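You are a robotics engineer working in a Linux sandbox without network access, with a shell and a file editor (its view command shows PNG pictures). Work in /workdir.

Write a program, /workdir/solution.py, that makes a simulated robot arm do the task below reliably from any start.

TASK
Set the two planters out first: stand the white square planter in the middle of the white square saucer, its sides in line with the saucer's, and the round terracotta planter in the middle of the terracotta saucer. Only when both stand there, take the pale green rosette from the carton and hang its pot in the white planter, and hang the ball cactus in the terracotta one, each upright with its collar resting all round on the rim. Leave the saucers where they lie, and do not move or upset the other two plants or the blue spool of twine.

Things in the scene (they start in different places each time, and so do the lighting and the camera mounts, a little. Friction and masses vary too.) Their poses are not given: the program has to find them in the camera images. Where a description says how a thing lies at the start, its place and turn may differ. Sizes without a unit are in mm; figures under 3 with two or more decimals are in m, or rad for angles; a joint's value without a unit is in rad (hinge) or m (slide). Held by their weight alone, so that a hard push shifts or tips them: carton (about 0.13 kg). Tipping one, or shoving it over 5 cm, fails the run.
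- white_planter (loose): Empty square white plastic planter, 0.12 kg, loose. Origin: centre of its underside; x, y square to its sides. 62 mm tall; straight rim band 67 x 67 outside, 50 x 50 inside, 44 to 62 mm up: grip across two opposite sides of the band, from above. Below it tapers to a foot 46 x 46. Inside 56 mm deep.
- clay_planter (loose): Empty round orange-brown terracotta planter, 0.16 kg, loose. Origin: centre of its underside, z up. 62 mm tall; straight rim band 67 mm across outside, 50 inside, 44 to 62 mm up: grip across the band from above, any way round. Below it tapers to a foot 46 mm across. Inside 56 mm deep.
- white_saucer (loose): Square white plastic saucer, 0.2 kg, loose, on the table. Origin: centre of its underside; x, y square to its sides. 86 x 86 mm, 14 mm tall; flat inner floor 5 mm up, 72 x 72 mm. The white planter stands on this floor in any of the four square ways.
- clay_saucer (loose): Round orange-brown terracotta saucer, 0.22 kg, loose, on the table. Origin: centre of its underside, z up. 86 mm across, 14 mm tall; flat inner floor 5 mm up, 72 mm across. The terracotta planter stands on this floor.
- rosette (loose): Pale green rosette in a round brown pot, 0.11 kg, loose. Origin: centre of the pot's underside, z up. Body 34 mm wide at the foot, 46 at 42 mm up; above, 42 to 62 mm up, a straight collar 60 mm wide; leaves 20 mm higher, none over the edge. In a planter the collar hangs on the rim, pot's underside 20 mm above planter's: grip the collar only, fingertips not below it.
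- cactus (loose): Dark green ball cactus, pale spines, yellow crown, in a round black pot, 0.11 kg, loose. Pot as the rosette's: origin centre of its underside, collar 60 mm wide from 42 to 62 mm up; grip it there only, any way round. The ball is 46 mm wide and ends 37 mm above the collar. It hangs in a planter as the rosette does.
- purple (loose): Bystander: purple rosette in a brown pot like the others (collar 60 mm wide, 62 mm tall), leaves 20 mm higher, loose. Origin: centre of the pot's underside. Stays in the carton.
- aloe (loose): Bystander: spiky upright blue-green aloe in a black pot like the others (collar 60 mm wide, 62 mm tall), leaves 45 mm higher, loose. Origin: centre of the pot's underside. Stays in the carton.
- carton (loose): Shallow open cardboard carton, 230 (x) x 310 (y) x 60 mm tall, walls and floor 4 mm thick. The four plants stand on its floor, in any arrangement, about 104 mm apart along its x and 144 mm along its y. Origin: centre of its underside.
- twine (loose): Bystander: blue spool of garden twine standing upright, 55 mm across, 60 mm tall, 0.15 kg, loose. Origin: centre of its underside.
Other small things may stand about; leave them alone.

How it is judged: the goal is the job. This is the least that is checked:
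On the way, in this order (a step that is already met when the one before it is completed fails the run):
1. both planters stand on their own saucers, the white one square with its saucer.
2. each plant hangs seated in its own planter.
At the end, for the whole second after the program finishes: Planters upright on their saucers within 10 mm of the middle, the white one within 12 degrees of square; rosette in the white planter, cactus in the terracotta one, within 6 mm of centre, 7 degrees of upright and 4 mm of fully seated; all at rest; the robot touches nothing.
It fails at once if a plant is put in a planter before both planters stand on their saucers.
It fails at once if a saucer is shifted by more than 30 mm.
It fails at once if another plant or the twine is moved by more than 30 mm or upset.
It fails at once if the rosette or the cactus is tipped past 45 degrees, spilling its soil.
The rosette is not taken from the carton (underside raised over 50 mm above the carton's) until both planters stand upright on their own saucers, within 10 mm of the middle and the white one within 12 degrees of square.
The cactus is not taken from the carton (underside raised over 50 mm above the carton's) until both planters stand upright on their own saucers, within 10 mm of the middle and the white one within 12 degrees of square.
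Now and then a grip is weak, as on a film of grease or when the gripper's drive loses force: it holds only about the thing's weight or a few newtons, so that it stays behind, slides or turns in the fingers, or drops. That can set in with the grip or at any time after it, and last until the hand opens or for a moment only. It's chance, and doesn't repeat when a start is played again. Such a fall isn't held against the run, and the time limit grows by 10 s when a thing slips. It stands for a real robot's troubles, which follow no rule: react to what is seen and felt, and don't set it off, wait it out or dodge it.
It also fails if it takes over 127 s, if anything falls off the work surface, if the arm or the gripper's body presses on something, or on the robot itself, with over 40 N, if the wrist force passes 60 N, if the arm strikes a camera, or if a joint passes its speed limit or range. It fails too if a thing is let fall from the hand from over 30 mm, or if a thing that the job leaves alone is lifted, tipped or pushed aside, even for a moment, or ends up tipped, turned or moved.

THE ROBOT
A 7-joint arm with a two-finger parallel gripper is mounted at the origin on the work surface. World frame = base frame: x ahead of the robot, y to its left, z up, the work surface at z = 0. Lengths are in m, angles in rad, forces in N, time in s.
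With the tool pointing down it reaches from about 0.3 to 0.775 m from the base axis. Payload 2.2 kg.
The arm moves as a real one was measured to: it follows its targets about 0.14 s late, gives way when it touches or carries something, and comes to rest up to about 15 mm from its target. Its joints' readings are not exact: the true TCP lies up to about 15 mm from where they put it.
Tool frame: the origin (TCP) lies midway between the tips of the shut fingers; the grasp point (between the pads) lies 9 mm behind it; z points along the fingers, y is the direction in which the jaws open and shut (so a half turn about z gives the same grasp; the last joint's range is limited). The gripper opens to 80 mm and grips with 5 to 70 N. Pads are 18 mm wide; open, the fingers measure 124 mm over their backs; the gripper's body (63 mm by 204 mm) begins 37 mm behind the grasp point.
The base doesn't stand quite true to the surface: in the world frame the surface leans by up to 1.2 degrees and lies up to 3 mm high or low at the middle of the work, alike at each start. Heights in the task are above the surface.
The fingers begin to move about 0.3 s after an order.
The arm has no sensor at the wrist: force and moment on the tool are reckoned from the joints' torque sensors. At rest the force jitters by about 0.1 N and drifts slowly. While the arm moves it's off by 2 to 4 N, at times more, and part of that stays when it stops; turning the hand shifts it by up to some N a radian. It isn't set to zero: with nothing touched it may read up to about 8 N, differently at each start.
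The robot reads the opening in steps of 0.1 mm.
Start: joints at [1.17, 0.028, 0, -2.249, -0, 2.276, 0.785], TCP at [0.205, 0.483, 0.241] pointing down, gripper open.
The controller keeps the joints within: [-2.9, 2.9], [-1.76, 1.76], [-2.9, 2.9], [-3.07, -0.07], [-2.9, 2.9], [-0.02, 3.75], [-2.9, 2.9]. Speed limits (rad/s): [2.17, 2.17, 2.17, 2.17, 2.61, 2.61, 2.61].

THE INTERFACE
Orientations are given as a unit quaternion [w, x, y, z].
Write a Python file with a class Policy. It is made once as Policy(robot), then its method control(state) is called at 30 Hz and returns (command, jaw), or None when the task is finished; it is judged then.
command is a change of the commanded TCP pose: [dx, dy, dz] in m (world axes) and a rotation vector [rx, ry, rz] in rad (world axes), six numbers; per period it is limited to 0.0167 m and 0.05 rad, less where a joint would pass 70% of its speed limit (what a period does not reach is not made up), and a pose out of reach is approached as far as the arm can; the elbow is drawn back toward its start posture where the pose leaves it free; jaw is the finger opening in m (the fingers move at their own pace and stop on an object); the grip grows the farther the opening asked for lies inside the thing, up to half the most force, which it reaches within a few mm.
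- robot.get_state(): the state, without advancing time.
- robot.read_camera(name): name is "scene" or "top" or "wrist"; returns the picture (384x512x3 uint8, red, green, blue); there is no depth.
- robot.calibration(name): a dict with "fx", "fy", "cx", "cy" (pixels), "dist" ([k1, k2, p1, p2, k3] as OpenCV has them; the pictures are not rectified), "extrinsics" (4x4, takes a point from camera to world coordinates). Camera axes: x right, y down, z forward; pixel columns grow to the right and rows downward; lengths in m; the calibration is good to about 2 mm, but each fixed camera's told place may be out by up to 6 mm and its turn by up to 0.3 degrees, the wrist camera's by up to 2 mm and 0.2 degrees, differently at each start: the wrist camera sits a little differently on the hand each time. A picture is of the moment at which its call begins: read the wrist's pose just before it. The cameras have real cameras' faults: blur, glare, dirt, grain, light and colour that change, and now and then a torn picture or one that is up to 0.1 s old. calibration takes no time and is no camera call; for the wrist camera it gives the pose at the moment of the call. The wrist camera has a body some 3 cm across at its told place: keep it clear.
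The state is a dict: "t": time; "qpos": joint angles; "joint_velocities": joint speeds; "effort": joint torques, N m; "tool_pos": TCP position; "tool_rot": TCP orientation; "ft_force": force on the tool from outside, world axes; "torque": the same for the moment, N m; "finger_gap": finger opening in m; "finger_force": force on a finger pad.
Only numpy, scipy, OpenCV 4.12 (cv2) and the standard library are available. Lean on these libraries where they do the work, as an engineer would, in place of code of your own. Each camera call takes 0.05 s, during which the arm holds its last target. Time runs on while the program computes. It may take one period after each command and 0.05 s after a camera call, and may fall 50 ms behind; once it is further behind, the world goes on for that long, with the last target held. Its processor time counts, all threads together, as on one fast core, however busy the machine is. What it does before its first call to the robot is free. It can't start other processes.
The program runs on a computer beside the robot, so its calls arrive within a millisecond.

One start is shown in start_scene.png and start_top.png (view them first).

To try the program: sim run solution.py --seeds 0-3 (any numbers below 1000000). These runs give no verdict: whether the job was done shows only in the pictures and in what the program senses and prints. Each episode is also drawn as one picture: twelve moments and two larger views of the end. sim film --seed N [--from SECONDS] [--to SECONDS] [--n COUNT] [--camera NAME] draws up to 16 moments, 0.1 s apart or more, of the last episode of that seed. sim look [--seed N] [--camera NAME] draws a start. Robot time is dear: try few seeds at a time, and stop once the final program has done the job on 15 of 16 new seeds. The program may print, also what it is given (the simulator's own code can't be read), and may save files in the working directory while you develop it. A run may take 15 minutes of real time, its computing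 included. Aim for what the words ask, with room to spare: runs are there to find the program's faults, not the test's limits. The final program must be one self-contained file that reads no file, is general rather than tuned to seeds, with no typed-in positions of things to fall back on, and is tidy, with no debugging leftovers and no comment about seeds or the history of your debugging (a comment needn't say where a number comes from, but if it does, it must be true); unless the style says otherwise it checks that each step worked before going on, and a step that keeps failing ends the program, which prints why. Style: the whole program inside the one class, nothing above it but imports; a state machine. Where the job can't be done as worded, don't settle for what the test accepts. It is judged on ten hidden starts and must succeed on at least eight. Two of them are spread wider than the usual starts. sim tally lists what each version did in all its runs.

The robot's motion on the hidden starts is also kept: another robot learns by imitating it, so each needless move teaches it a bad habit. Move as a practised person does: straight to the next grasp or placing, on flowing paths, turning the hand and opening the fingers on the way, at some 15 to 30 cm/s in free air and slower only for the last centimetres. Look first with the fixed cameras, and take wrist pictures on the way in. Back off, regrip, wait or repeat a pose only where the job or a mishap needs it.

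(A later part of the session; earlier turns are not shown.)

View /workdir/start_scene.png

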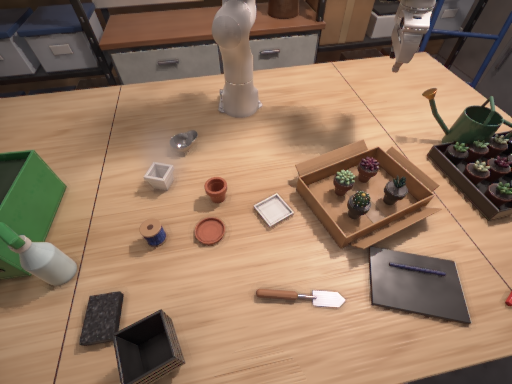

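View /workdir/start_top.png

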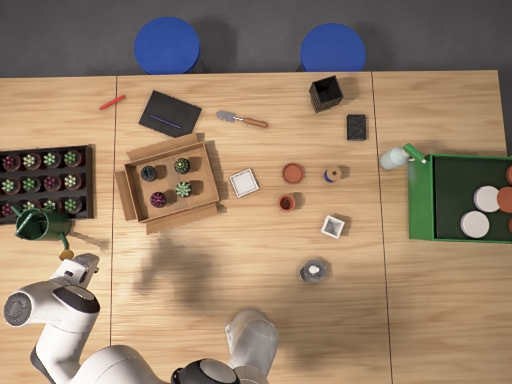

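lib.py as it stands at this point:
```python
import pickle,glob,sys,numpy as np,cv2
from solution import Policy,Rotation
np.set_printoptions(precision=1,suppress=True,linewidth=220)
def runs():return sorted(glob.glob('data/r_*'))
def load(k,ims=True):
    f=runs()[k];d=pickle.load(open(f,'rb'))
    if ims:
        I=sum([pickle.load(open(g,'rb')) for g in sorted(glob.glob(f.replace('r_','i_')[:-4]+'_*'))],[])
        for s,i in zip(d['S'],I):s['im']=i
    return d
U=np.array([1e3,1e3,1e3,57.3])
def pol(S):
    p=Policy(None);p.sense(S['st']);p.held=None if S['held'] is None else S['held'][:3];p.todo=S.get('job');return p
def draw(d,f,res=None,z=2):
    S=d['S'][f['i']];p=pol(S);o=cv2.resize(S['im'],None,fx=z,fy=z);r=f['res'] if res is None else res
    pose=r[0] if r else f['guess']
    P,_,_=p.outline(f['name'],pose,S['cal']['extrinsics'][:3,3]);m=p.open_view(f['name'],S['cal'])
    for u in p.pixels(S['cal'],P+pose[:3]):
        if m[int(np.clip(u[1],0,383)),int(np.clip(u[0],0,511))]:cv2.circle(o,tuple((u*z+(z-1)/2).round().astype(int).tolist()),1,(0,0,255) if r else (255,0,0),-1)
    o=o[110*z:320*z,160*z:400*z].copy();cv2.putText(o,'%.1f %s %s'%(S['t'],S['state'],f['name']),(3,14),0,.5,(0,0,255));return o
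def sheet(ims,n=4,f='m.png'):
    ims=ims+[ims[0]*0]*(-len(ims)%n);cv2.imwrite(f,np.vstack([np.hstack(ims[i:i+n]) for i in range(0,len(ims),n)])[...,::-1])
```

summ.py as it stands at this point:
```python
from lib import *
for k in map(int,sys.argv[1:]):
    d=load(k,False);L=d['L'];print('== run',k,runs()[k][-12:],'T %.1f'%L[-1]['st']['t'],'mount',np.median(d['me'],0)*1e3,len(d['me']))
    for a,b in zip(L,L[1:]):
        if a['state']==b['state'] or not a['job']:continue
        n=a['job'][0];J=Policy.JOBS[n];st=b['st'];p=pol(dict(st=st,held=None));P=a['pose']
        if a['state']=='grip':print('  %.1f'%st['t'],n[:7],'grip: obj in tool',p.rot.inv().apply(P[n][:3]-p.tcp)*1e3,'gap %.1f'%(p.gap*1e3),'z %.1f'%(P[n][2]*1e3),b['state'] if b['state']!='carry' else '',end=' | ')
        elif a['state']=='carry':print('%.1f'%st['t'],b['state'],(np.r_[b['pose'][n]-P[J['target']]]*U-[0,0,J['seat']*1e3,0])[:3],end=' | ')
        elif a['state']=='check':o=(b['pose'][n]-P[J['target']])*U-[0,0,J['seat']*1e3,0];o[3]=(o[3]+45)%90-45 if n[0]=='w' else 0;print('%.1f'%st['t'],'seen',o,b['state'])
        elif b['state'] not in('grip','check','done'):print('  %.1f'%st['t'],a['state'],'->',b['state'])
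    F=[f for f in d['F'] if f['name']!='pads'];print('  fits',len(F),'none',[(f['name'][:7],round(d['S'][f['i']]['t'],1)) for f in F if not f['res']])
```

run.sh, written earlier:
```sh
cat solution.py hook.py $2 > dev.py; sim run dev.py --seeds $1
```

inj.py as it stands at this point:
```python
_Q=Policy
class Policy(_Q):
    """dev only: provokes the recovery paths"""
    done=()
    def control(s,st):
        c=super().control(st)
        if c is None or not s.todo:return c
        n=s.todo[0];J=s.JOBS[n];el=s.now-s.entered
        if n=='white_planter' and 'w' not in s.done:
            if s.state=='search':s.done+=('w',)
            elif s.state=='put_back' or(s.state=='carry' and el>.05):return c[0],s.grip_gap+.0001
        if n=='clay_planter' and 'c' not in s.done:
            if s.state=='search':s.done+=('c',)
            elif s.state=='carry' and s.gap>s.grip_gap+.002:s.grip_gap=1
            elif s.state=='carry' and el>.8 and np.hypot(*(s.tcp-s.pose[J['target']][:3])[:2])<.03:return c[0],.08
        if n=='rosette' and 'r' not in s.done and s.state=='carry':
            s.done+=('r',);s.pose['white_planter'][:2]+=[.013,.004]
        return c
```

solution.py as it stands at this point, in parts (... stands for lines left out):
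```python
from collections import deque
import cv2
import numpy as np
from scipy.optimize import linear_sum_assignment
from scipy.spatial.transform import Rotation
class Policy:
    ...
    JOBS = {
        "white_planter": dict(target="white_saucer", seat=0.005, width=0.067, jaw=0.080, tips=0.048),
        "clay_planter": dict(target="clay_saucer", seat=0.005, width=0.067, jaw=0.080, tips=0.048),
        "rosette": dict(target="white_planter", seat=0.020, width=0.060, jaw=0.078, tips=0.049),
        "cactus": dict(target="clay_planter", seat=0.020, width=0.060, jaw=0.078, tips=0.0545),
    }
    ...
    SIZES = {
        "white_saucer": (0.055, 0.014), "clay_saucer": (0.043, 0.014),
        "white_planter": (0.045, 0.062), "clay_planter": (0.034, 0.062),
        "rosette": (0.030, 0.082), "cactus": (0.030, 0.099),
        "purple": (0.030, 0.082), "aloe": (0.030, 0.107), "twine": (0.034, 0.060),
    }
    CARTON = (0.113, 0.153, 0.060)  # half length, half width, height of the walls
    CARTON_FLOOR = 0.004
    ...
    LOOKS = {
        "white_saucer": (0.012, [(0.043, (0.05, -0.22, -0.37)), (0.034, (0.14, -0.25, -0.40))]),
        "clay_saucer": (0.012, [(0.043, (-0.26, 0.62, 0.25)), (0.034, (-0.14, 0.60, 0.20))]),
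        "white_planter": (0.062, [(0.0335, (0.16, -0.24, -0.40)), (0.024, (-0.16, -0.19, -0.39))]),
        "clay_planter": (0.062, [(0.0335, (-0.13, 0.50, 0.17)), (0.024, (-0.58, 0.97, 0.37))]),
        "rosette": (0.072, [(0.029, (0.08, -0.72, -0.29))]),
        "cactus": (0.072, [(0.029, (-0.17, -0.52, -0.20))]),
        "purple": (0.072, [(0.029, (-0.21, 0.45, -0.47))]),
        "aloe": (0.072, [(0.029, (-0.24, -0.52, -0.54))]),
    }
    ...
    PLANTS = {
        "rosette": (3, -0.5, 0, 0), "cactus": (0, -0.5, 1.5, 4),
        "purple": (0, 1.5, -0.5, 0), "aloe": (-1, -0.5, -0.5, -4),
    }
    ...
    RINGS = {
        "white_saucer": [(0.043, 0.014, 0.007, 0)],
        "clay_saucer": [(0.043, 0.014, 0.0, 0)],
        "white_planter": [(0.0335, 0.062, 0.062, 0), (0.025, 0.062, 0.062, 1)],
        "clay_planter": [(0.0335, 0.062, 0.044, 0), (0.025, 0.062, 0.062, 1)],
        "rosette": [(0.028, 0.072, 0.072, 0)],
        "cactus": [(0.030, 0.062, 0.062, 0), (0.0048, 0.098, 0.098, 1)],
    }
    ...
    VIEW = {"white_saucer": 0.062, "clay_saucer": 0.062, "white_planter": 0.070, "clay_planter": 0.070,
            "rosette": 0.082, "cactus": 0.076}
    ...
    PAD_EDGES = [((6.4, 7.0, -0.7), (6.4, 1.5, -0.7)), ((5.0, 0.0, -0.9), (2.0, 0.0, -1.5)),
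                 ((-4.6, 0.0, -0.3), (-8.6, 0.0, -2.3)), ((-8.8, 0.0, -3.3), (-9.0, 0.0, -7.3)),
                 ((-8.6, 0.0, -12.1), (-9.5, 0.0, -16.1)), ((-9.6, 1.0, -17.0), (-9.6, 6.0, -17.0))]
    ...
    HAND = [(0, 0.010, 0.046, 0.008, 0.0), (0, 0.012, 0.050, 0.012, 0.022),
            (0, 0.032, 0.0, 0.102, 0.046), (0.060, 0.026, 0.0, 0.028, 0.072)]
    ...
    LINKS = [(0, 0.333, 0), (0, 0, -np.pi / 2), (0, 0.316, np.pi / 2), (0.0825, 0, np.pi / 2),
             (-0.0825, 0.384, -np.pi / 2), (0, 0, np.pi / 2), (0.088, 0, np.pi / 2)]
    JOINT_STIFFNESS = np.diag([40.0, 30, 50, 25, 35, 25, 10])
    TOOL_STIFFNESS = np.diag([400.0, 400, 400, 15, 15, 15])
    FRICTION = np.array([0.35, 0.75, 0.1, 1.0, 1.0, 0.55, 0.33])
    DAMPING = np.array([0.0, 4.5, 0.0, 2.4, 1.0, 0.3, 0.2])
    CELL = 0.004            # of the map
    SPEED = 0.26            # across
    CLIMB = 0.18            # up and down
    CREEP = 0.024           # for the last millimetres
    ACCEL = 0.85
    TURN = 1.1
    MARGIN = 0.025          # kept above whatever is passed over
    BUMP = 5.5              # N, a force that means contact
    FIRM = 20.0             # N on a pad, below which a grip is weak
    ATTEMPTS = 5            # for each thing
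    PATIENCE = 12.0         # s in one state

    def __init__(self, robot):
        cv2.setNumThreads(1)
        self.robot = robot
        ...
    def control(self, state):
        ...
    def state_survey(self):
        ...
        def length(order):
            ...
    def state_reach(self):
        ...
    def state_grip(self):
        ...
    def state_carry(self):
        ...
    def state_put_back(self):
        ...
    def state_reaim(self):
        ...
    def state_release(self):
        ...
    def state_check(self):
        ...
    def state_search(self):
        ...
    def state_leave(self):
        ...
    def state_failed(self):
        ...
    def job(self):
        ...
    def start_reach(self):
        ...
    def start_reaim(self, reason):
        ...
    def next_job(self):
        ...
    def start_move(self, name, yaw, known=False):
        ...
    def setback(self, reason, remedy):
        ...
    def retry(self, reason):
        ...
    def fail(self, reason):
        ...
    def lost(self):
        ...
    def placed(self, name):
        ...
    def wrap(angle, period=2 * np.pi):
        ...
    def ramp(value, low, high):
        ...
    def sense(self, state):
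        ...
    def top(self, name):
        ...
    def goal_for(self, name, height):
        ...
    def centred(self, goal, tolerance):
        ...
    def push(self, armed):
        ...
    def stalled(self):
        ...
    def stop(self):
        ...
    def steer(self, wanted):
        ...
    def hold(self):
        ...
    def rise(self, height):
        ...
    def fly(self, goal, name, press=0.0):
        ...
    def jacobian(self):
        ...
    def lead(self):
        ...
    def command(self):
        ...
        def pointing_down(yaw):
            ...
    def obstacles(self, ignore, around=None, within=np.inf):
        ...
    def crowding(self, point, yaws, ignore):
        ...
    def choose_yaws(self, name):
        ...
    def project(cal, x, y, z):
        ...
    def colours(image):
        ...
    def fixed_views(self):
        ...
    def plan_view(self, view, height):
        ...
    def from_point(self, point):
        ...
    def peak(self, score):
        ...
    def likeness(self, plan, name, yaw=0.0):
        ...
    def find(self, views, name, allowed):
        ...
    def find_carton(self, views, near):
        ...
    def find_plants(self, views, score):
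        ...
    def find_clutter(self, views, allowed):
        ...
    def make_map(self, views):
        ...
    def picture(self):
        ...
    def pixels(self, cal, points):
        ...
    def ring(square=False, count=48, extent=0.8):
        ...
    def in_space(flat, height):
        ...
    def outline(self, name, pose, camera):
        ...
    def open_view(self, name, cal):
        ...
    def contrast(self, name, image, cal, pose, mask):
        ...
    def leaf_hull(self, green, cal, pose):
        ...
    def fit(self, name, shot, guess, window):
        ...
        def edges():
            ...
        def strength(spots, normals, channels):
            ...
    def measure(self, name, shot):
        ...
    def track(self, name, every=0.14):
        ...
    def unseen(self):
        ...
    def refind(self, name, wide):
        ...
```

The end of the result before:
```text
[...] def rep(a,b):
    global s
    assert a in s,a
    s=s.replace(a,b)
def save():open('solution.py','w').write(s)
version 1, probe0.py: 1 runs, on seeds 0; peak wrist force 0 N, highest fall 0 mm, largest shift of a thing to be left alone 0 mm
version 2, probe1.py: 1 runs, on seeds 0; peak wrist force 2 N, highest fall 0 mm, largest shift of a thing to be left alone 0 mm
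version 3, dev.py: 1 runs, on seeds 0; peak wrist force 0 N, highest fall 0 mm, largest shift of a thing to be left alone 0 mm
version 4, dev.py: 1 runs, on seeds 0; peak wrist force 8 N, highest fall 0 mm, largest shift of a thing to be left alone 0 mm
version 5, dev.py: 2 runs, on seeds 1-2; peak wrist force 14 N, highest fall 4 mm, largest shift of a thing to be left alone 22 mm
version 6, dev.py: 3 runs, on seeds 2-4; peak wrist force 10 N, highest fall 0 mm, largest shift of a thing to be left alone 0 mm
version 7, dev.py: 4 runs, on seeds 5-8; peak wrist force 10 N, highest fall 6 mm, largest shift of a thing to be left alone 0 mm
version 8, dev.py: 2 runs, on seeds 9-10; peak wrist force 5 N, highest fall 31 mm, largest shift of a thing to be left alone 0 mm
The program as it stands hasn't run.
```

```bash
cd /workdir && cat > ff.py <<'E'
from lib import *
for k in range(len(runs())):
    try:d=load(k,False)
    except Exception as e:print(k,e);continue
    L=d['L'];seg=[]
    for a in L:
        if a['state']=='carry':seg.append(a)
        elif seg:
            f=np.array([x['st']['finger_force'] for x in seg]);g=np.array([x['st']['finger_gap'] for x in seg])*1e3
            print(k,seg[0]['job'],'t0 %.1f'%seg[0]['st']['t'],'n',len(f),'first',f[:5].round(0),'min %.1f at %d'%(f.min(),f.argmin()),'gap',g.min().round(1),g.max().round(1));seg=[]
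E
python3 ff.py
```

```text
0 ['white_planter'] t0 10.7 n 86 first [35. 35. 35. 35. 35.] min 34.9 at 0 gap 66.9 66.9
0 ['clay_planter'] t0 17.9 n 95 first [35. 35. 35. 35. 35.] min 35.0 at 44 gap 66.6 66.6
0 ['rosette'] t0 26.4 n 117 first [35. 35. 35. 35. 35.] min 35.0 at 97 gap 59.4 59.5
0 ['cactus'] t0 36.3 n 12 first [35. 35. 35. 35. 35.] min 11.2 at 11 gap 59.0 59.5
0 ['cactus'] t0 39.9 n 112 first [35. 35. 35. 35. 35.] min 35.0 at 76 gap 59.1 59.4
1 ['white_planter'] t0 5.4 n 84 first [35. 35. 35. 35. 35.] min 35.0 at 27 gap 66.7 66.7
1 ['clay_planter'] t0 12.6 n 68 first [35. 35. 35. 35. 35.] min 35.0 at 55 gap 66.7 66.7
1 ['clay_planter'] t0 19.9 n 49 first [35. 35. 35. 35. 35.] min 35.0 at 8 gap 66.2 66.3
1 ['rosette'] t0 27.2 n 157 first [35. 35. 35. 35. 35.] min 35.0 at 156 gap 59.4 59.5
1 ['cactus'] t0 39.0 n 81 first [35. 35. 35. 35. 35.] min 35.0 at 70 gap 59.4 59.5
2 ['clay_planter'] t0 4.5 n 82 first [35. 35. 35. 35. 35.] min 35.0 at 65 gap 66.9 66.9
2 ['white_planter'] t0 11.2 n 105 first [35. 35. 35. 35. 35.] min 35.0 at 7 gap 66.7 66.7
2 ['rosette'] t0 18.9 n 100 first [35. 35. 35. 35. 35.] min 35.0 at 84 gap 59.4 59.4
2 ['cactus'] t0 27.7 n 150 first [35. 35. 35. 35. 35.] min 35.0 at 128 gap 59.4 59.5
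3 ['white_planter'] t0 4.4 n 78 first [35. 35. 35. 35. 35.] min 35.0 at 8 gap 66.7 66.7
3 ['clay_planter'] t0 10.9 n 84 first [35. 35. 35. 35. 35.] min 35.0 at 47 gap 66.0 66.0
3 ['rosette'] t0 20.1 n 146 first [35. 35. 35. 35. 35.] min 35.0 at 9 gap 59.4 59.5
3 ['cactus'] t0 30.4 n 158 first [35. 35. 35. 35. 35.] min 25.9 at 151 gap 59.4 59.4
4 ['white_planter'] t0 5.1 n 75 first [35. 35. 35. 35. 35.] min 35.0 at 32 gap 66.7 66.7
4 ['clay_planter'] t0 11.4 n 12 first [35. 35. 35. 35. 35.] min 5.7 at 11 gap 64.9 67.0
5 ['white_planter'] t0 5.4 n 66 first [35. 35. 35. 35. 35.] min 35.0 at 24 gap 66.7 66.7
5 ['clay_planter'] t0 11.1 n 72 first [35. 35. 35. 35. 35.] min 34.9 at 6 gap 65.2 65.2
5 ['rosette'] t0 18.0 n 121 first [35. 35. 35. 35. 35.] min 35.0 at 99 gap 59.4 59.4
5 ['cactus'] t0 27.6 n 108 first [35. 35. 35. 35. 35.] min 35.0 at 8 gap 59.1 59.4
6 ['white_planter'] t0 4.0 n 100 first [35. 35. 35. 35. 35.] min 35.0 at 3 gap 66.7 66.7
6 ['clay_planter'] t0 11.7 n 76 first [20. 35. 35. 35. 35.] min 19.9 at 0 gap 67.2 67.6
6 ['rosette'] t0 20.5 n 130 first [35. 35. 35. 35. 35.] min 35.0 at 66 gap 59.4 59.5
6 ['cactus'] t0 30.6 n 140 first [35. 35. 35. 35. 35.] min 35.0 at 11 gap 59.2 59.4
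7 ['white_planter'] t0 4.5 n 68 first [35. 35. 35. 35. 35.] min 35.0 at 21 gap 66.7 66.7
7 ['clay_planter'] t0 10.9 n 90 first [35. 35. 35. 35. 35.] min 35.0 at 69 gap 66.3 66.3
7 ['rosette'] t0 18.8 n 131 first [35. 35. 35. 35. 35.] min 35.0 at 50 gap 59.4 59.5
7 ['cactus'] t0 28.0 n 103 first [35. 35. 35. 35. 35.] min 35.0 at 101 gap 59.1 59.4
8 ['clay_planter'] t0 5.2 n 55 first [35. 35. 35. 35. 35.] min 35.0 at 50 gap 66.7 66.7
8 ['white_planter'] t0 11.0 n 79 first [35. 35. 35. 35. 35.] min 35.0 at 2 gap 66.7 66.7
8 ['rosette'] t0 18.1 n 104 first [35. 35. 35. 35. 35.] min 35.0 at 13 gap 59.4 59.4
8 ['cactus'] t0 25.8 n 127 first [35. 35. 35. 35. 35.] min 35.0 at 77 gap 59.2 59.4
9 ['clay_planter'] t0 5.1 n 74 first [35. 35. 35. 35. 35.] min 0.0 at 72 gap 65.2 68.6
10 ['clay_planter'] t0 5.6 n 43 first [35. 35. 35. 35. 35.] min 0.0 at 42 gap 67.0 70.5
```

```bash
cd /workdir && python3 - <<'E'
exec(open('ed.py').read())
rep("FIRM = 20.0 ","FIRM = 15.0 ")
save()
E
cat > inj.py <<'E'
_Q=Policy
class Policy(_Q):
    """dev only: provokes the recovery paths"""
    done=();drop=False
    def control(s,st):
        c=super().control(st)
        if c is None or not s.todo:return c
        n=s.todo[0];J=s.JOBS[n];el=s.now-s.entered
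        if n=='white_planter' and 'w' not in s.done:
            if s.state=='search':s.done+=('w',)
            elif s.state=='put_back' or(s.state=='carry' and el>.05):return c[0],s.grip_gap+.0001
        if n in('clay_planter','cactus') and n not in s.done:
            if s.state=='search':s.done+=(n,);s.drop=False
            elif s.state=='carry' and s.gap>s.grip_gap+.002:s.grip_gap=1
            elif s.state=='carry':
                p=s.tcp+np.r_[s.vel[:2]*.45,0];d=s.obstacles((n,),p)
                if s.drop or(el>.6 and np.hypot(*s.vel[:2])>.1 and (np.hypot(*(d[:,:2]-p[:2]).T)-d[:,2]).min()>(.05 if n[1]=='l' else .07)):
                    s.drop=True;return c[0],.08
        if n=='rosette' and 'r' not in s.done and s.state=='carry':
            s.done+=('r',);s.pose['white_planter'][:2]+=[.013,.004]
        return c
E
bash run.sh 9-10 inj.py; python3 summ.py -2 -1 | cut -c1-260
```

```text
seed 9: ran (14.07 s, 0.41 s of it while the program computed)
  peaks (forces smoothed over 0.04 s; joint_speed as a share of its limit): {'wrist_N': 2.85, 'joint_speed': 0.35}
  printed:
    6.1 s: the clay_planter slipped out of the fingers
    Gave up: the clay_planter is not standing anywhere in sight
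    log 1799222011484909306
seed 10: ran (41.99 s, 0.36 s of it while the program computed)
  peaks (forces smoothed over 0.04 s; joint_speed as a share of its limit): {'wrist_N': 13.47, 'joint_speed': 0.64}
  printed:
    21.2 s: the rosette landed on the white_planter's rim
    31.2 s: the cactus slipped out of the fingers
    34.0 s: cannot see the cactus from above
    Gave up: the cactus is not standing anywhere in sight
    log 1799222011677463789
seed 9 drawn, picture: /workdir/pics/film_17_9.png
seed 10 drawn, picture: /workdir/pics/film_17_10.png
2 run
== run -2 84909306.pkl T 12.8 mount [-0.4 -0.1 -0.4] 12
  5.1 clay_pl grip: obj in tool [-1.4  0.9 48.8] gap 65.2 z -1.1  | 6.1 search [307.7 281.4  -5. ] |   12.3 search -> failed
  fits 127 none [('clay_sa', 6.3), ('clay_pl', 6.3), ('clay_pl', 6.3), ('clay_sa', 6.4), ('clay_pl', 6.4), ('clay_pl', 6.4), ('clay_pl', 6.4), ('clay_sa', 6.5), ('clay_pl', 6.5), ('clay_pl', 6.5), ('clay_sa', 6.6), ('clay_pl', 6.6), ('clay_pl', 6.6), ('clay_sa
== run -1 77463789.pkl T 40.6 mount [-1.7 -2.2  1.2] 12
  5.6 clay_pl grip: obj in tool [-1.4 -0.3 48. ] gap 67.0 z -4.1  | 8.2 release [ 0.4  0.3 -2.1] | 9.4 seen [ 1.5  1.7 -1.8  0. ] reach
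  12.3 white_p grip: obj in tool [ 1.1 -0.4 49.3] gap 66.7 z 2.5  | 15.5 release [ 1.9  0.3 -2.3] | 16.6 seen [ 2.  -0.9 -2.4 -0.1] reach
  19.2 rosette grip: obj in tool [-0.3 -0.6 50.1] gap 59.4 z 2.8  | 21.2 reaim [ -6.  170.1 -21.9] |   22.4 reaim -> carry
24.5 release [ 1.8  0.6 -1.7] | 25.6 seen [ 1.4 -0.  -3.7  0. ] reach
  28.8 cactus grip: obj in tool [-0.7 -0.3 55.1] gap 59.4 z 3.9  | 31.2 search [-36.5 593.2 -19.2] |   31.4 search -> reach
  34.0 reach -> search
  40.1 search -> failed
  fits 156 none [('clay_pl', 9.1), ('cactus', 31.3), ('cactus', 31.4), ('cactus', 31.5), ('cactus', 31.7), ('cactus', 31.8), ('cactus', 32.0), ('cactus', 32.1), ('cactus', 32.3), ('cactus', 32.4), ('cactus', 32.6), ('cactus', 32.7), ('cactus', 32.9), ('cactus'
```

View /workdir/pics/film_17_9.png

View /workdir/pics/film_17_10.png

```bash
cd /workdir && cat st.py; python3 st.py -1 19.1 22.0
```

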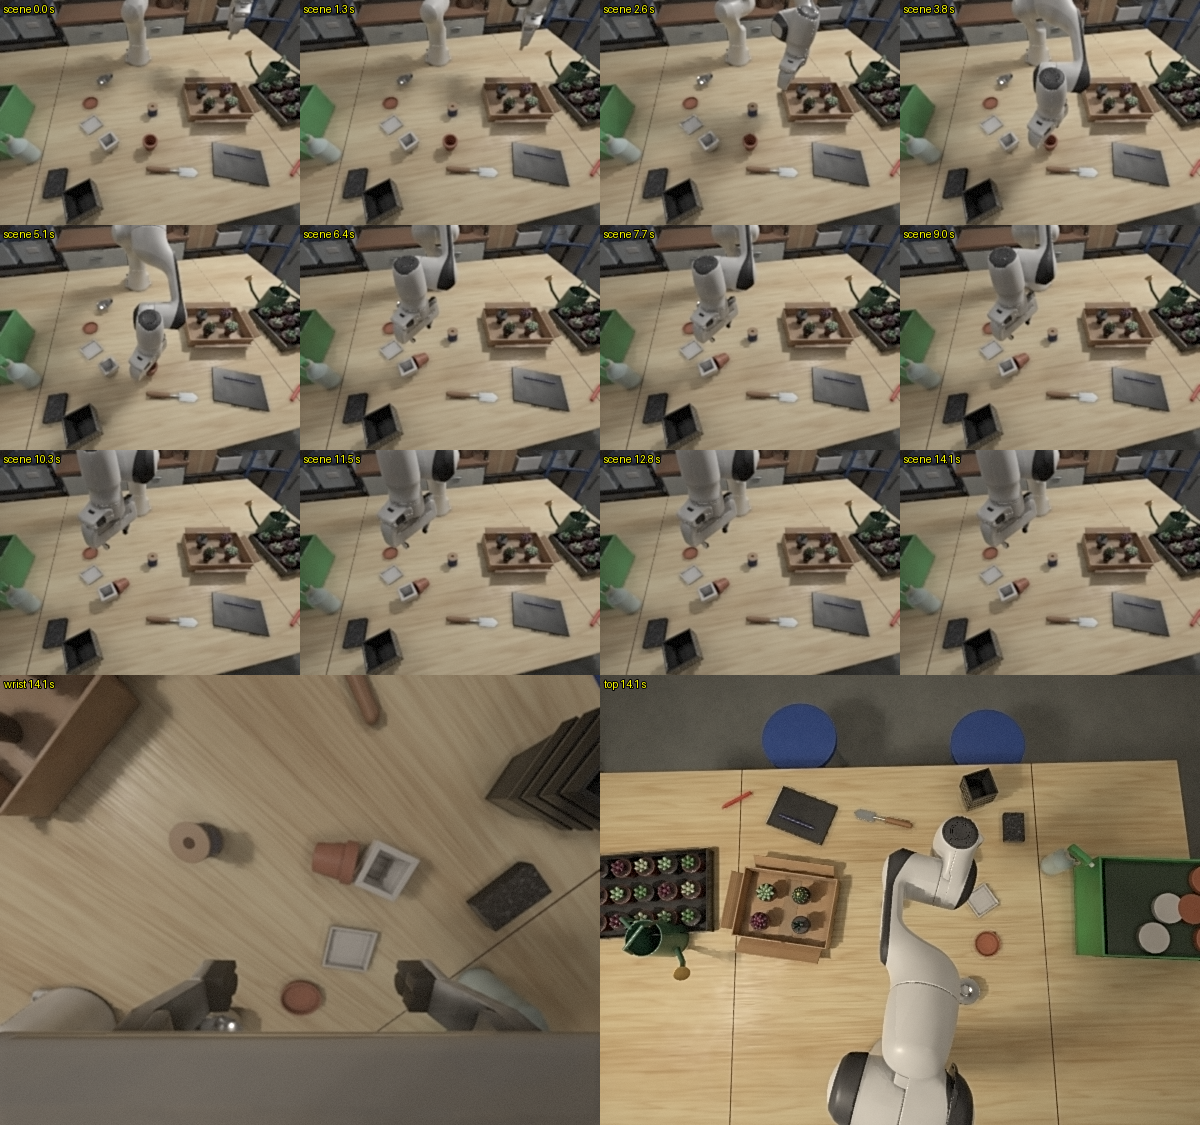

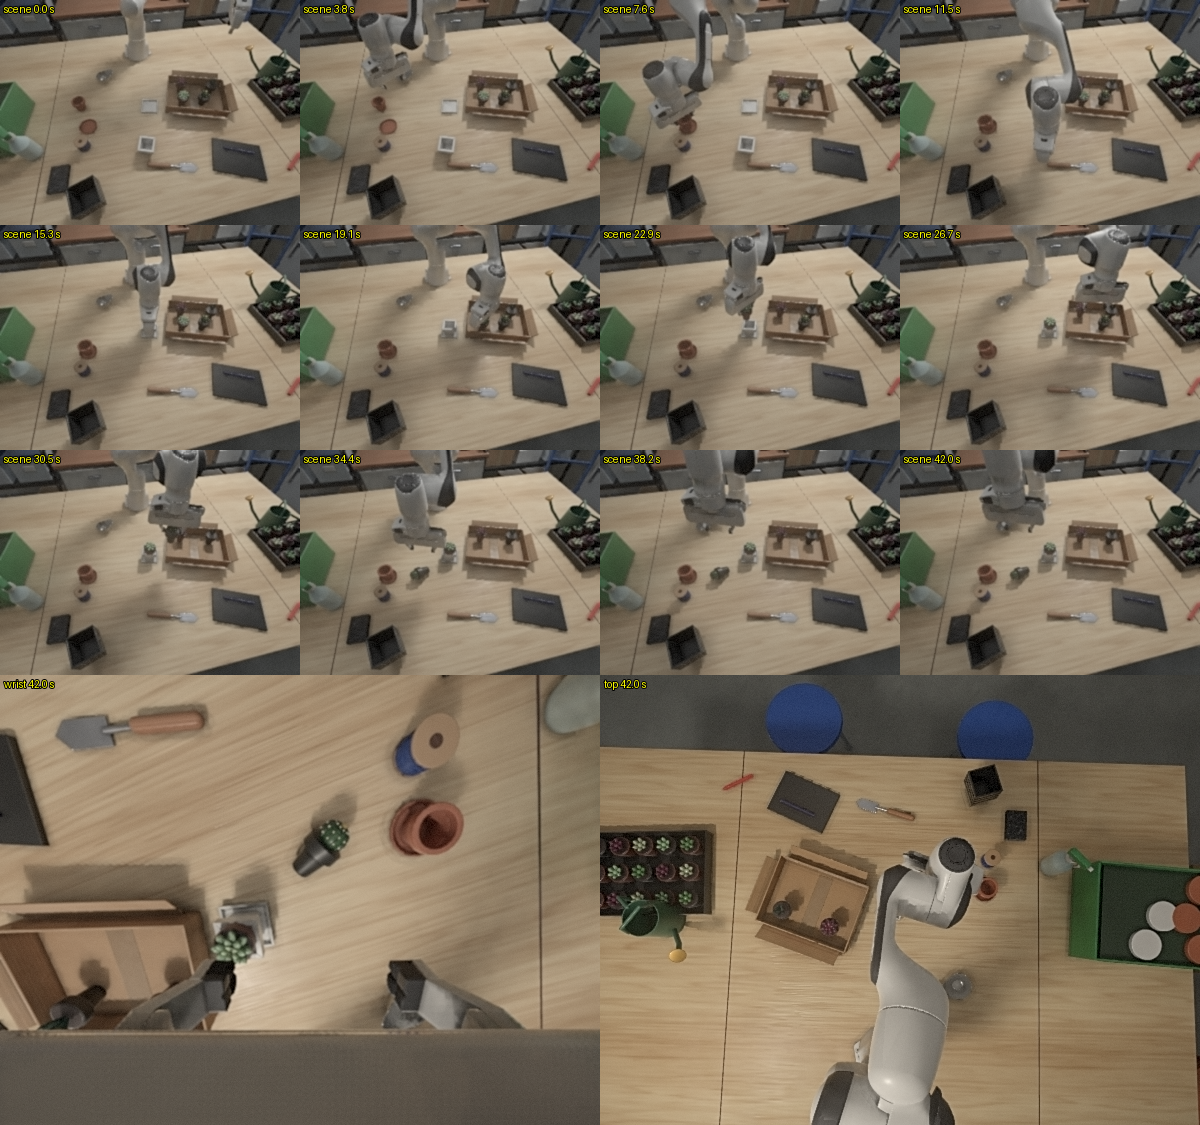

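```text
from lib import *
d=load(int(sys.argv[1]),False);a=sys.argv[2:]
for t0,t1 in zip(a[::2],a[1::2]):
  print()
  for l in d['L']:
    st=l['st']
    if float(t0)<=st['t']<=float(t1):print('%.2f'%st['t'],l['state'][:5],st['tool_pos']*1e3,(l['ref'][:3]-st['tool_pos'])*1e3,'b',l['bias'][:3]*1e3,'F',st['ft_force'],None if l['rest'] is None else round(l['rest'],1),'g%.1f f%.1f'%(st['finger_gap']*1e3,st['finger_force']))

19.12 grip [478.4 168.2  52.9] [-0.5  0.3 -1.1] b [0.9 1.2 3.6] F [-0.2  6.3  4.5] 4.2 g62.2 f0.0
19.16 carry [478.5 168.2  52.8] [-0.5  0.3 -1.1] b [0.8 1.2 3.5] F [-0.2  6.   5.6] None g59.4 f35.1
19.19 carry [478.5 168.2  52.8] [-0.6  0.3 -0.1] b [0.8 1.2 3.4] F [-0.7  6.3  5.3] None g59.4 f35.0
19.23 carry [478.5 168.3  52.8] [-0.6  0.2  1.8] b [0.8 1.2 3.4] F [-0.5  6.2  5.9] None g59.4 f35.0
19.26 carry [478.5 168.2  52.8] [-0.5  0.3  4.6] b [0.7 1.2 3.3] F [-0.5  6.   6.2] None g59.4 f35.0
19.29 carry [478.5 168.3  52.9] [-0.6  0.2  8.4] b [0.7 1.3 3.3] F [-0.4  6.6  4.1] None g59.4 f35.0
19.32 carry [478.6 168.3  53. ] [-0.7  0.2 12.9] b [0.7 1.3 3.3] F [-0.4  6.9  3.7] None g59.4 f35.0
19.36 carry [478.7 168.3  53.4] [-0.7  0.2 18.2] b [0.7 1.3 3.3] F [-0.3  6.3  2.4] None g59.4 f35.0
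19.39 carry [478.8 168.3  54.3] [-0.9  0.2 23.3] b [0.6 1.3 3.3] F [0.5 5.5 0.9] None g59.4 f35.0
19.43 carry [479.  168.2  56. ] [-1.1  0.3 27.6] b [0.6 1.3 3.4] F [0.7 6.8 0.5] None g59.4 f35.0
19.46 carry [479.2 168.1  58.6] [-1.3  0.4 31. ] b [0.6 1.3 3.6] F [1.3 6.2 0.2] None g59.4 f35.0
19.49 carry [479.6 168.   62.1] [-1.6  0.5 33.5] b [0.5 1.3 3.7] F [1.5 6.2 1.1] None g59.4 f35.0
19.52 carry [480.  167.8  66.6] [-2.1  0.7 35. ] b [0.5 1.3 3.9] F [0.  5.5 0.6] None g59.4 f35.0
19.56 carry [480.5 167.7  71.9] [-2.6  0.8 35.7] b [0.4 1.4 4.1] F [ 0.3  6.7 -0.2] None g59.4 f35.0
19.59 carry [481.1 167.5  77.9] [-3.1  1.  35.7] b [0.3 1.4 4.3] F [1.6 8.6 0.2] None g59.4 f35.0
19.62 carry [481.6 167.4  84.5] [-3.7  1.1 35.1] b [0.2 1.4 4.5] F [0.4 7.5 0.9] None g59.4 f35.0
19.66 carry [482.1 167.2  91.5] [-4.2  1.3 34.1] b [0.1 1.5 4.7] F [3.2 5.5 1.3] None g59.4 f35.0
19.69 carry [482.5 167.1  98.8] [-4.6  1.4 32.9] b [-0.1  1.5  4.8] F [3.  6.8 0.8] None g59.4 f35.0
19.73 carry [482.8 166.9 106.1] [-4.8  1.6 31.5] b [-0.2  1.5  4.9] F [ 0.9  6.6 -0.1] None g59.4 f35.0
19.76 carry [482.9 166.7 113.5] [-4.9  0.8 30.1] b [-0.4  1.6  4.9] F [1.6 6.1 1.9] None g59.4 f35.0
19.79 carry [482.8 166.6 120.8] [-4.8 -0.9 28.8] b [-0.5  1.7  4.9] F [1.2 7.2 1. ] None g59.4 f35.0
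19.82 carry [482.6 166.4 128. ] [-4.5 -3.6 27.7] b [-0.6  1.7  4.9] F [0.7 7.3 3.7] None g59.4 f35.0
19.86 carry [482.3 166.2 135. ] [-4.1 -7.1 26.7] b [-0.8  1.8  4.8] F [2.  5.7 1.7] None g59.4 f35.0
19.89 carry [481.9 165.8 141.7] [ -3.4 -11.4  25.9] b [-0.9  1.8  4.7] F [2.  6.6 1.4] None g59.4 f35.0
19.93 carry [481.3 165.1 148.3] [ -2.6 -16.5  24.8] b [-0.9  1.8  4.7] F [0.9 7.6 2.2] None g59.4 f35.0
19.96 carry [480.6 164.  154.6] [ -1.7 -22.   23. ] b [-1.   1.9  4.6] F [1.3 8.1 3.2] None g59.4 f35.0
19.99 carry [479.9 162.2 160.8] [ -0.8 -27.7  20.4] b [-1.   1.8  4.5] F [0.9 7.1 1.6] None g59.4 f35.0
20.02 carry [479.4 159.4 166.7] [ -0.  -33.4  17.2] b [-1.1  1.8  4.4] F [1.1 9.2 2.6] None g59.4 f35.0
20.06 carry [479.1 155.4 172.2] [  0.6 -38.1  13.4] b [-1.1  1.7  4.3] F [1.6 9.9 3.4] None g59.4 f35.0
20.09 carry [479.  150.3 177.1] [  1.1 -41.7   9.1] b [-1.1  1.6  4.2] F [1.3 9.8 2.8] None g59.4 f35.0
20.12 carry [479.  144.1 181.4] [  1.3 -44.1   4.6] b [-1.1  1.5  4.1] F [3.2 8.5 5. ] None g59.4 f35.0
20.16 carry [479.3 136.6 185. ] [  1.4 -45.3  -0.1] b [-1.1  1.4  4. ] F [ 1.8 10.1  3.8] None g59.4 f35.0
20.19 carry [479.8 128.4 187.6] [  1.1 -45.7  -4.8] b [-1.1  1.3  3.9] F [1.6 6.8 4.1] None g59.4 f35.0
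20.23 carry [480.3 119.4 189.1] [  0.9 -45.4  -9.4] b [-1.1  1.3  3.8] F [1.8 8.8 4.7] None g59.4 f35.0
20.26 carry [480.4 109.9 189.6] [  1.  -44.3 -13.8] b [-1.1  1.2  3.7] F [2.6 9.  3.7] None g59.4 f35.0
20.29 carry [480.5 100.  188.9] [  1.2 -42.5 -17.2] b [-1.1  1.1  3.7] F [-0.9  8.4  3.9] None g59.4 f35.0
20.32 carry [480.7  90.2 187.1] [  1.3 -40.2 -19. ] b [-1.1  1.1  3.6] F [1.7 7.8 3.6] None g59.4 f35.0
20.36 carry [480.6  80.5 184.4] [  1.5 -37.4 -19.6] b [-1.1  1.1  3.5] F [2.7 6.5 3.7] None g59.4 f35.0
20.39 carry [480.5  71.  181.1] [  1.9 -34.5 -19.2] b [-1.1  1.2  3.4] F [0.8 7.  4.5] None g59.4 f35.0
20.43 carry [480.2  62.  177.3] [  2.4 -31.4 -18.1] b [-1.1  1.2  3.4] F [0.4 7.6 5.3] None g59.4 f35.0
20.46 carry [479.9  53.5 173.3] [  2.9 -28.4 -16.6] b [-1.   1.3  3.3] F [1.8 6.4 2.4] None g59.4 f35.0
20.49 carry [479.6  45.5 169.2] [  3.4 -25.4 -14.7] b [-0.9  1.4  3.3] F [3.  7.2 4.5] None g59.4 f35.0
20.52 carry [479.3  38.3 165.1] [  3.8 -22.1 -12.6] b [-0.8  1.6  3.2] F [0.  5.2 2.1] None g59.4 f35.0
20.56 carry [479.2  31.6 161.2] [  4.2 -18.7 -10.4] b [-0.7  1.7  3.2] F [0.1 6.7 3.1] None g59.4 f35.0
20.59 carry [479.1  25.7 157.5] [  4.4 -15.5  -8.4] b [-0.5  1.9  3.3] F [0.9 5.9 1.3] None g59.4 f35.0
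20.62 carry [479.1  20.6 154.2] [  4.4 -12.5  -6.4] b [-0.4  2.1  3.4] F [-0.6  6.2  3.1] None g59.4 f35.0
20.66 carry [479.3  16.2 151.2] [ 4.4 -9.8 -4.6] b [-0.2  2.3  3.6] F [1.4 6.9 2. ] None g59.4 f35.0
20.69 carry [479.5  12.5 148.5] [ 4.3 -7.6 -3.4] b [0.  2.5 3.8] F [2.5 6.1 3.1] None g59.4 f35.0
20.73 carry [479.7   9.5 146.1] [ 4.2 -5.8 -3.2] b [0.2 2.7 4. ] F [1.4 5.7 1.8] None g59.4 f35.0
20.76 carry [479.8   7.2 144.1] [ 4.2 -4.4 -3.7] b [0.4 2.8 4.2] F [1.6 6.4 1.2] None g59.4 f35.0
20.79 carry [479.9   5.5 142.3] [ 4.1 -3.5 -5.4] b [0.5 2.9 4.4] F [1.7 5.7 1.6] None g59.4 f35.0
20.82 carry [480.    4.2 140.7] [ 4.  -2.9 -8.2] b [0.6 3.  4.6] F [2.6 5.5 3.1] None g59.4 f35.0
20.86 carry [480.3   3.4 139.1] [  3.8  -2.6 -11. ] b [0.8 3.  4.8] F [2.1 6.4 3. ] None g59.4 f35.0
20.89 carry [480.5   2.9 137.3] [  3.6  -2.4 -13.5] b [0.9 3.  5. ] F [2.  5.8 3.2] None g59.4 f35.0
20.93 carry [480.9   2.5 135.2] [  3.2  -2.4 -15.2] b [1.  3.1 5.1] F [0.  5.9 3.9] None g59.4 f35.0
20.96 carry [481.3   2.3 132.7] [  2.9  -2.5 -16. ] b [1.1 3.  5.2] F [1.9 7.  3. ] 3.1 g59.4 f35.0
20.99 carry [481.5   2.1 129.8] [  2.6  -2.5 -15.7] b [1.2 3.  5.3] F [1.1 7.2 4.7] 3.1 g59.4 f35.0
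21.02 carry [481.7   1.9 126.6] [  2.4  -2.5 -14.9] b [1.4 3.  5.4] F [1.3 6.6 4.1] 3.1 g59.4 f35.0
21.06 carry [481.8   1.7 123.3] [  2.2  -2.5 -14.1] b [1.5 2.9 5.4] F [0.2 6.2 3.9] 3.2 g59.4 f35.0
21.09 carry [481.9   1.5 119.9] [  2.2  -2.4 -13.2] b [1.6 2.8 5.4] F [0.3 7.8 3.1] 3.2 g59.4 f35.0
21.12 carry [481.8   1.2 116.6] [  2.3  -2.2 -12.3] b [1.7 2.8 5.4] F [1.3 8.5 3.1] 3.2 g59.4 f35.0
21.16 carry [482.    0.9 113.5] [  2.1  -1.9 -11.8] b [1.8 2.7 5.4] F [-1.8  7.8 29.2] 3.2 g59.4 f35.1
21.19 reaim [484.    0.9 113.4] [0. 0. 0.] b [1.8 2.7 5.4] F [-1.   6.  16.5] None g59.4 f35.0
21.23 reaim [485.3   0.9 113.6] [-1.3 -0.1  0.7] b [1.7 2.7 5.4] F [ 0.4  5.7 12.2] None g59.4 f35.0
21.26 reaim [485.6   0.9 113.8] [-1.6 -0.1  2.4] b [1.6 2.7 5.3] F [-0.3  5.3  9.7] None g59.4 f35.0
21.29 reaim [485.7   0.9 114. ] [-1.7 -0.1  5. ] b [1.5 2.7 5.3] F [0.6 4.8 6.4] None g59.4 f35.0
21.32 reaim [485.3   1.  114.3] [-1.3 -0.1  8.5] b [1.5 2.7 5.3] F [0.5 4.9 3.3] None g59.4 f35.0
21.36 reaim [484.5   1.  114.6] [-1.1 -0.6 11.4] b [1.5 2.7 5.3] F [1.3 7.1 0.9] None g59.4 f35.0
21.39 reaim [483.6   1.1 115.2] [-1.6 -1.8 13.4] b [1.5 2.7 5.3] F [1.1 6.9 0.8] None g59.4 f35.0
21.43 reaim [482.8   1.2 116.3] [-3.  -3.5 14.5] b [1.5 2.7 5.3] F [2.  6.5 0.3] None g59.4 f35.0
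21.46 reaim [482.2   1.3 117.9] [-5.4 -5.8 14.7] b [1.6 2.6 5.4] F [1.6 5.5 1.1] None g59.4 f35.0
21.49 reaim [481.8   1.3 120.1] [-8.6 -8.7 14.1] b [1.7 2.6 5.5] F [2.  6.6 0.6] None g59.4 f35.0
21.52 reaim [481.5   1.3 122.6] [-12.7 -12.   12.8] b [1.7 2.6 5.6] F [2.7 8.2 1.2] None g59.4 f35.0
21.56 reaim [481.    1.  125.3] [-16.2 -14.7  11.2] b [1.7 2.5 5.7] F [1.9 7.6 3.1] None g59.4 f35.0
21.59 reaim [480.2   0.2 128. ] [-18.8 -16.5   9.3] b [1.6 2.4 5.8] F [2.  7.7 3.6] None g59.4 f35.0
21.62 reaim [478.8  -1.2 130.6] [-20.4 -17.4   7.5] b [1.5 2.2 5.9] F [2.4 9.  2.4] None g59.4 f35.0
21.66 reaim [476.6  -3.1 132.9] [-20.8 -17.5   5.8] b [1.3 2.  6. ] F [2.9 7.2 3.2] None g59.4 f35.0
21.69 reaim [473.9  -5.5 134.8] [-20.3 -16.8   4.4] b [1.1 1.7 6. ] F [2.1 8.9 1.6] None g59.4 f35.0
21.73 reaim [470.7  -8.3 136.3] [-19.  -15.5   3.3] b [0.8 1.5 6. ] F [3.1 6.1 2.9] None g59.4 f35.0
21.76 reaim [467.3 -11.2 137.5] [-17.3 -13.8   2.5] b [0.5 1.2 6. ] F [2.5 7.3 3.7] None g59.4 f35.0
21.79 reaim [463.9 -14.2 138.4] [-15.4 -12.    1.8] b [0.1 0.9 6. ] F [0.7 6.9 2.3] None g59.4 f35.0
21.82 reaim [460.5 -17.  139.1] [-13.3 -10.1   1.4] b [-0.1  0.7  6. ] F [2.7 6.9 1. ] None g59.4 f35.0
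21.86 reaim [457.4 -19.7 139.6] [-11.3  -8.3   1.1] b [-0.4  0.6  5.9] F [2.3 7.2 2.1] None g59.4 f35.0
21.89 reaim [454.5 -22.  140. ] [-9.4 -6.6  0.9] b [-0.6  0.5  5.9] F [2.1 6.2 3.4] None g59.4 f35.0
21.93 reaim [452.  -24.  140.2] [-7.6 -5.3  0.8] b [-0.7  0.4  5.9] F [1.3 6.8 1.9] None g59.4 f35.0
21.96 reaim [449.7 -25.6 140.3] [-6.1 -4.2  0.9] b [-0.8  0.3  5.9] F [1.3 5.4 2.5] None g59.4 f35.0
21.99 reaim [447.7 -26.9 140.3] [-4.7 -3.4  0.9] b [-0.8  0.3  5.9] F [1.  6.9 2.3] None g59.4 f35.0
```

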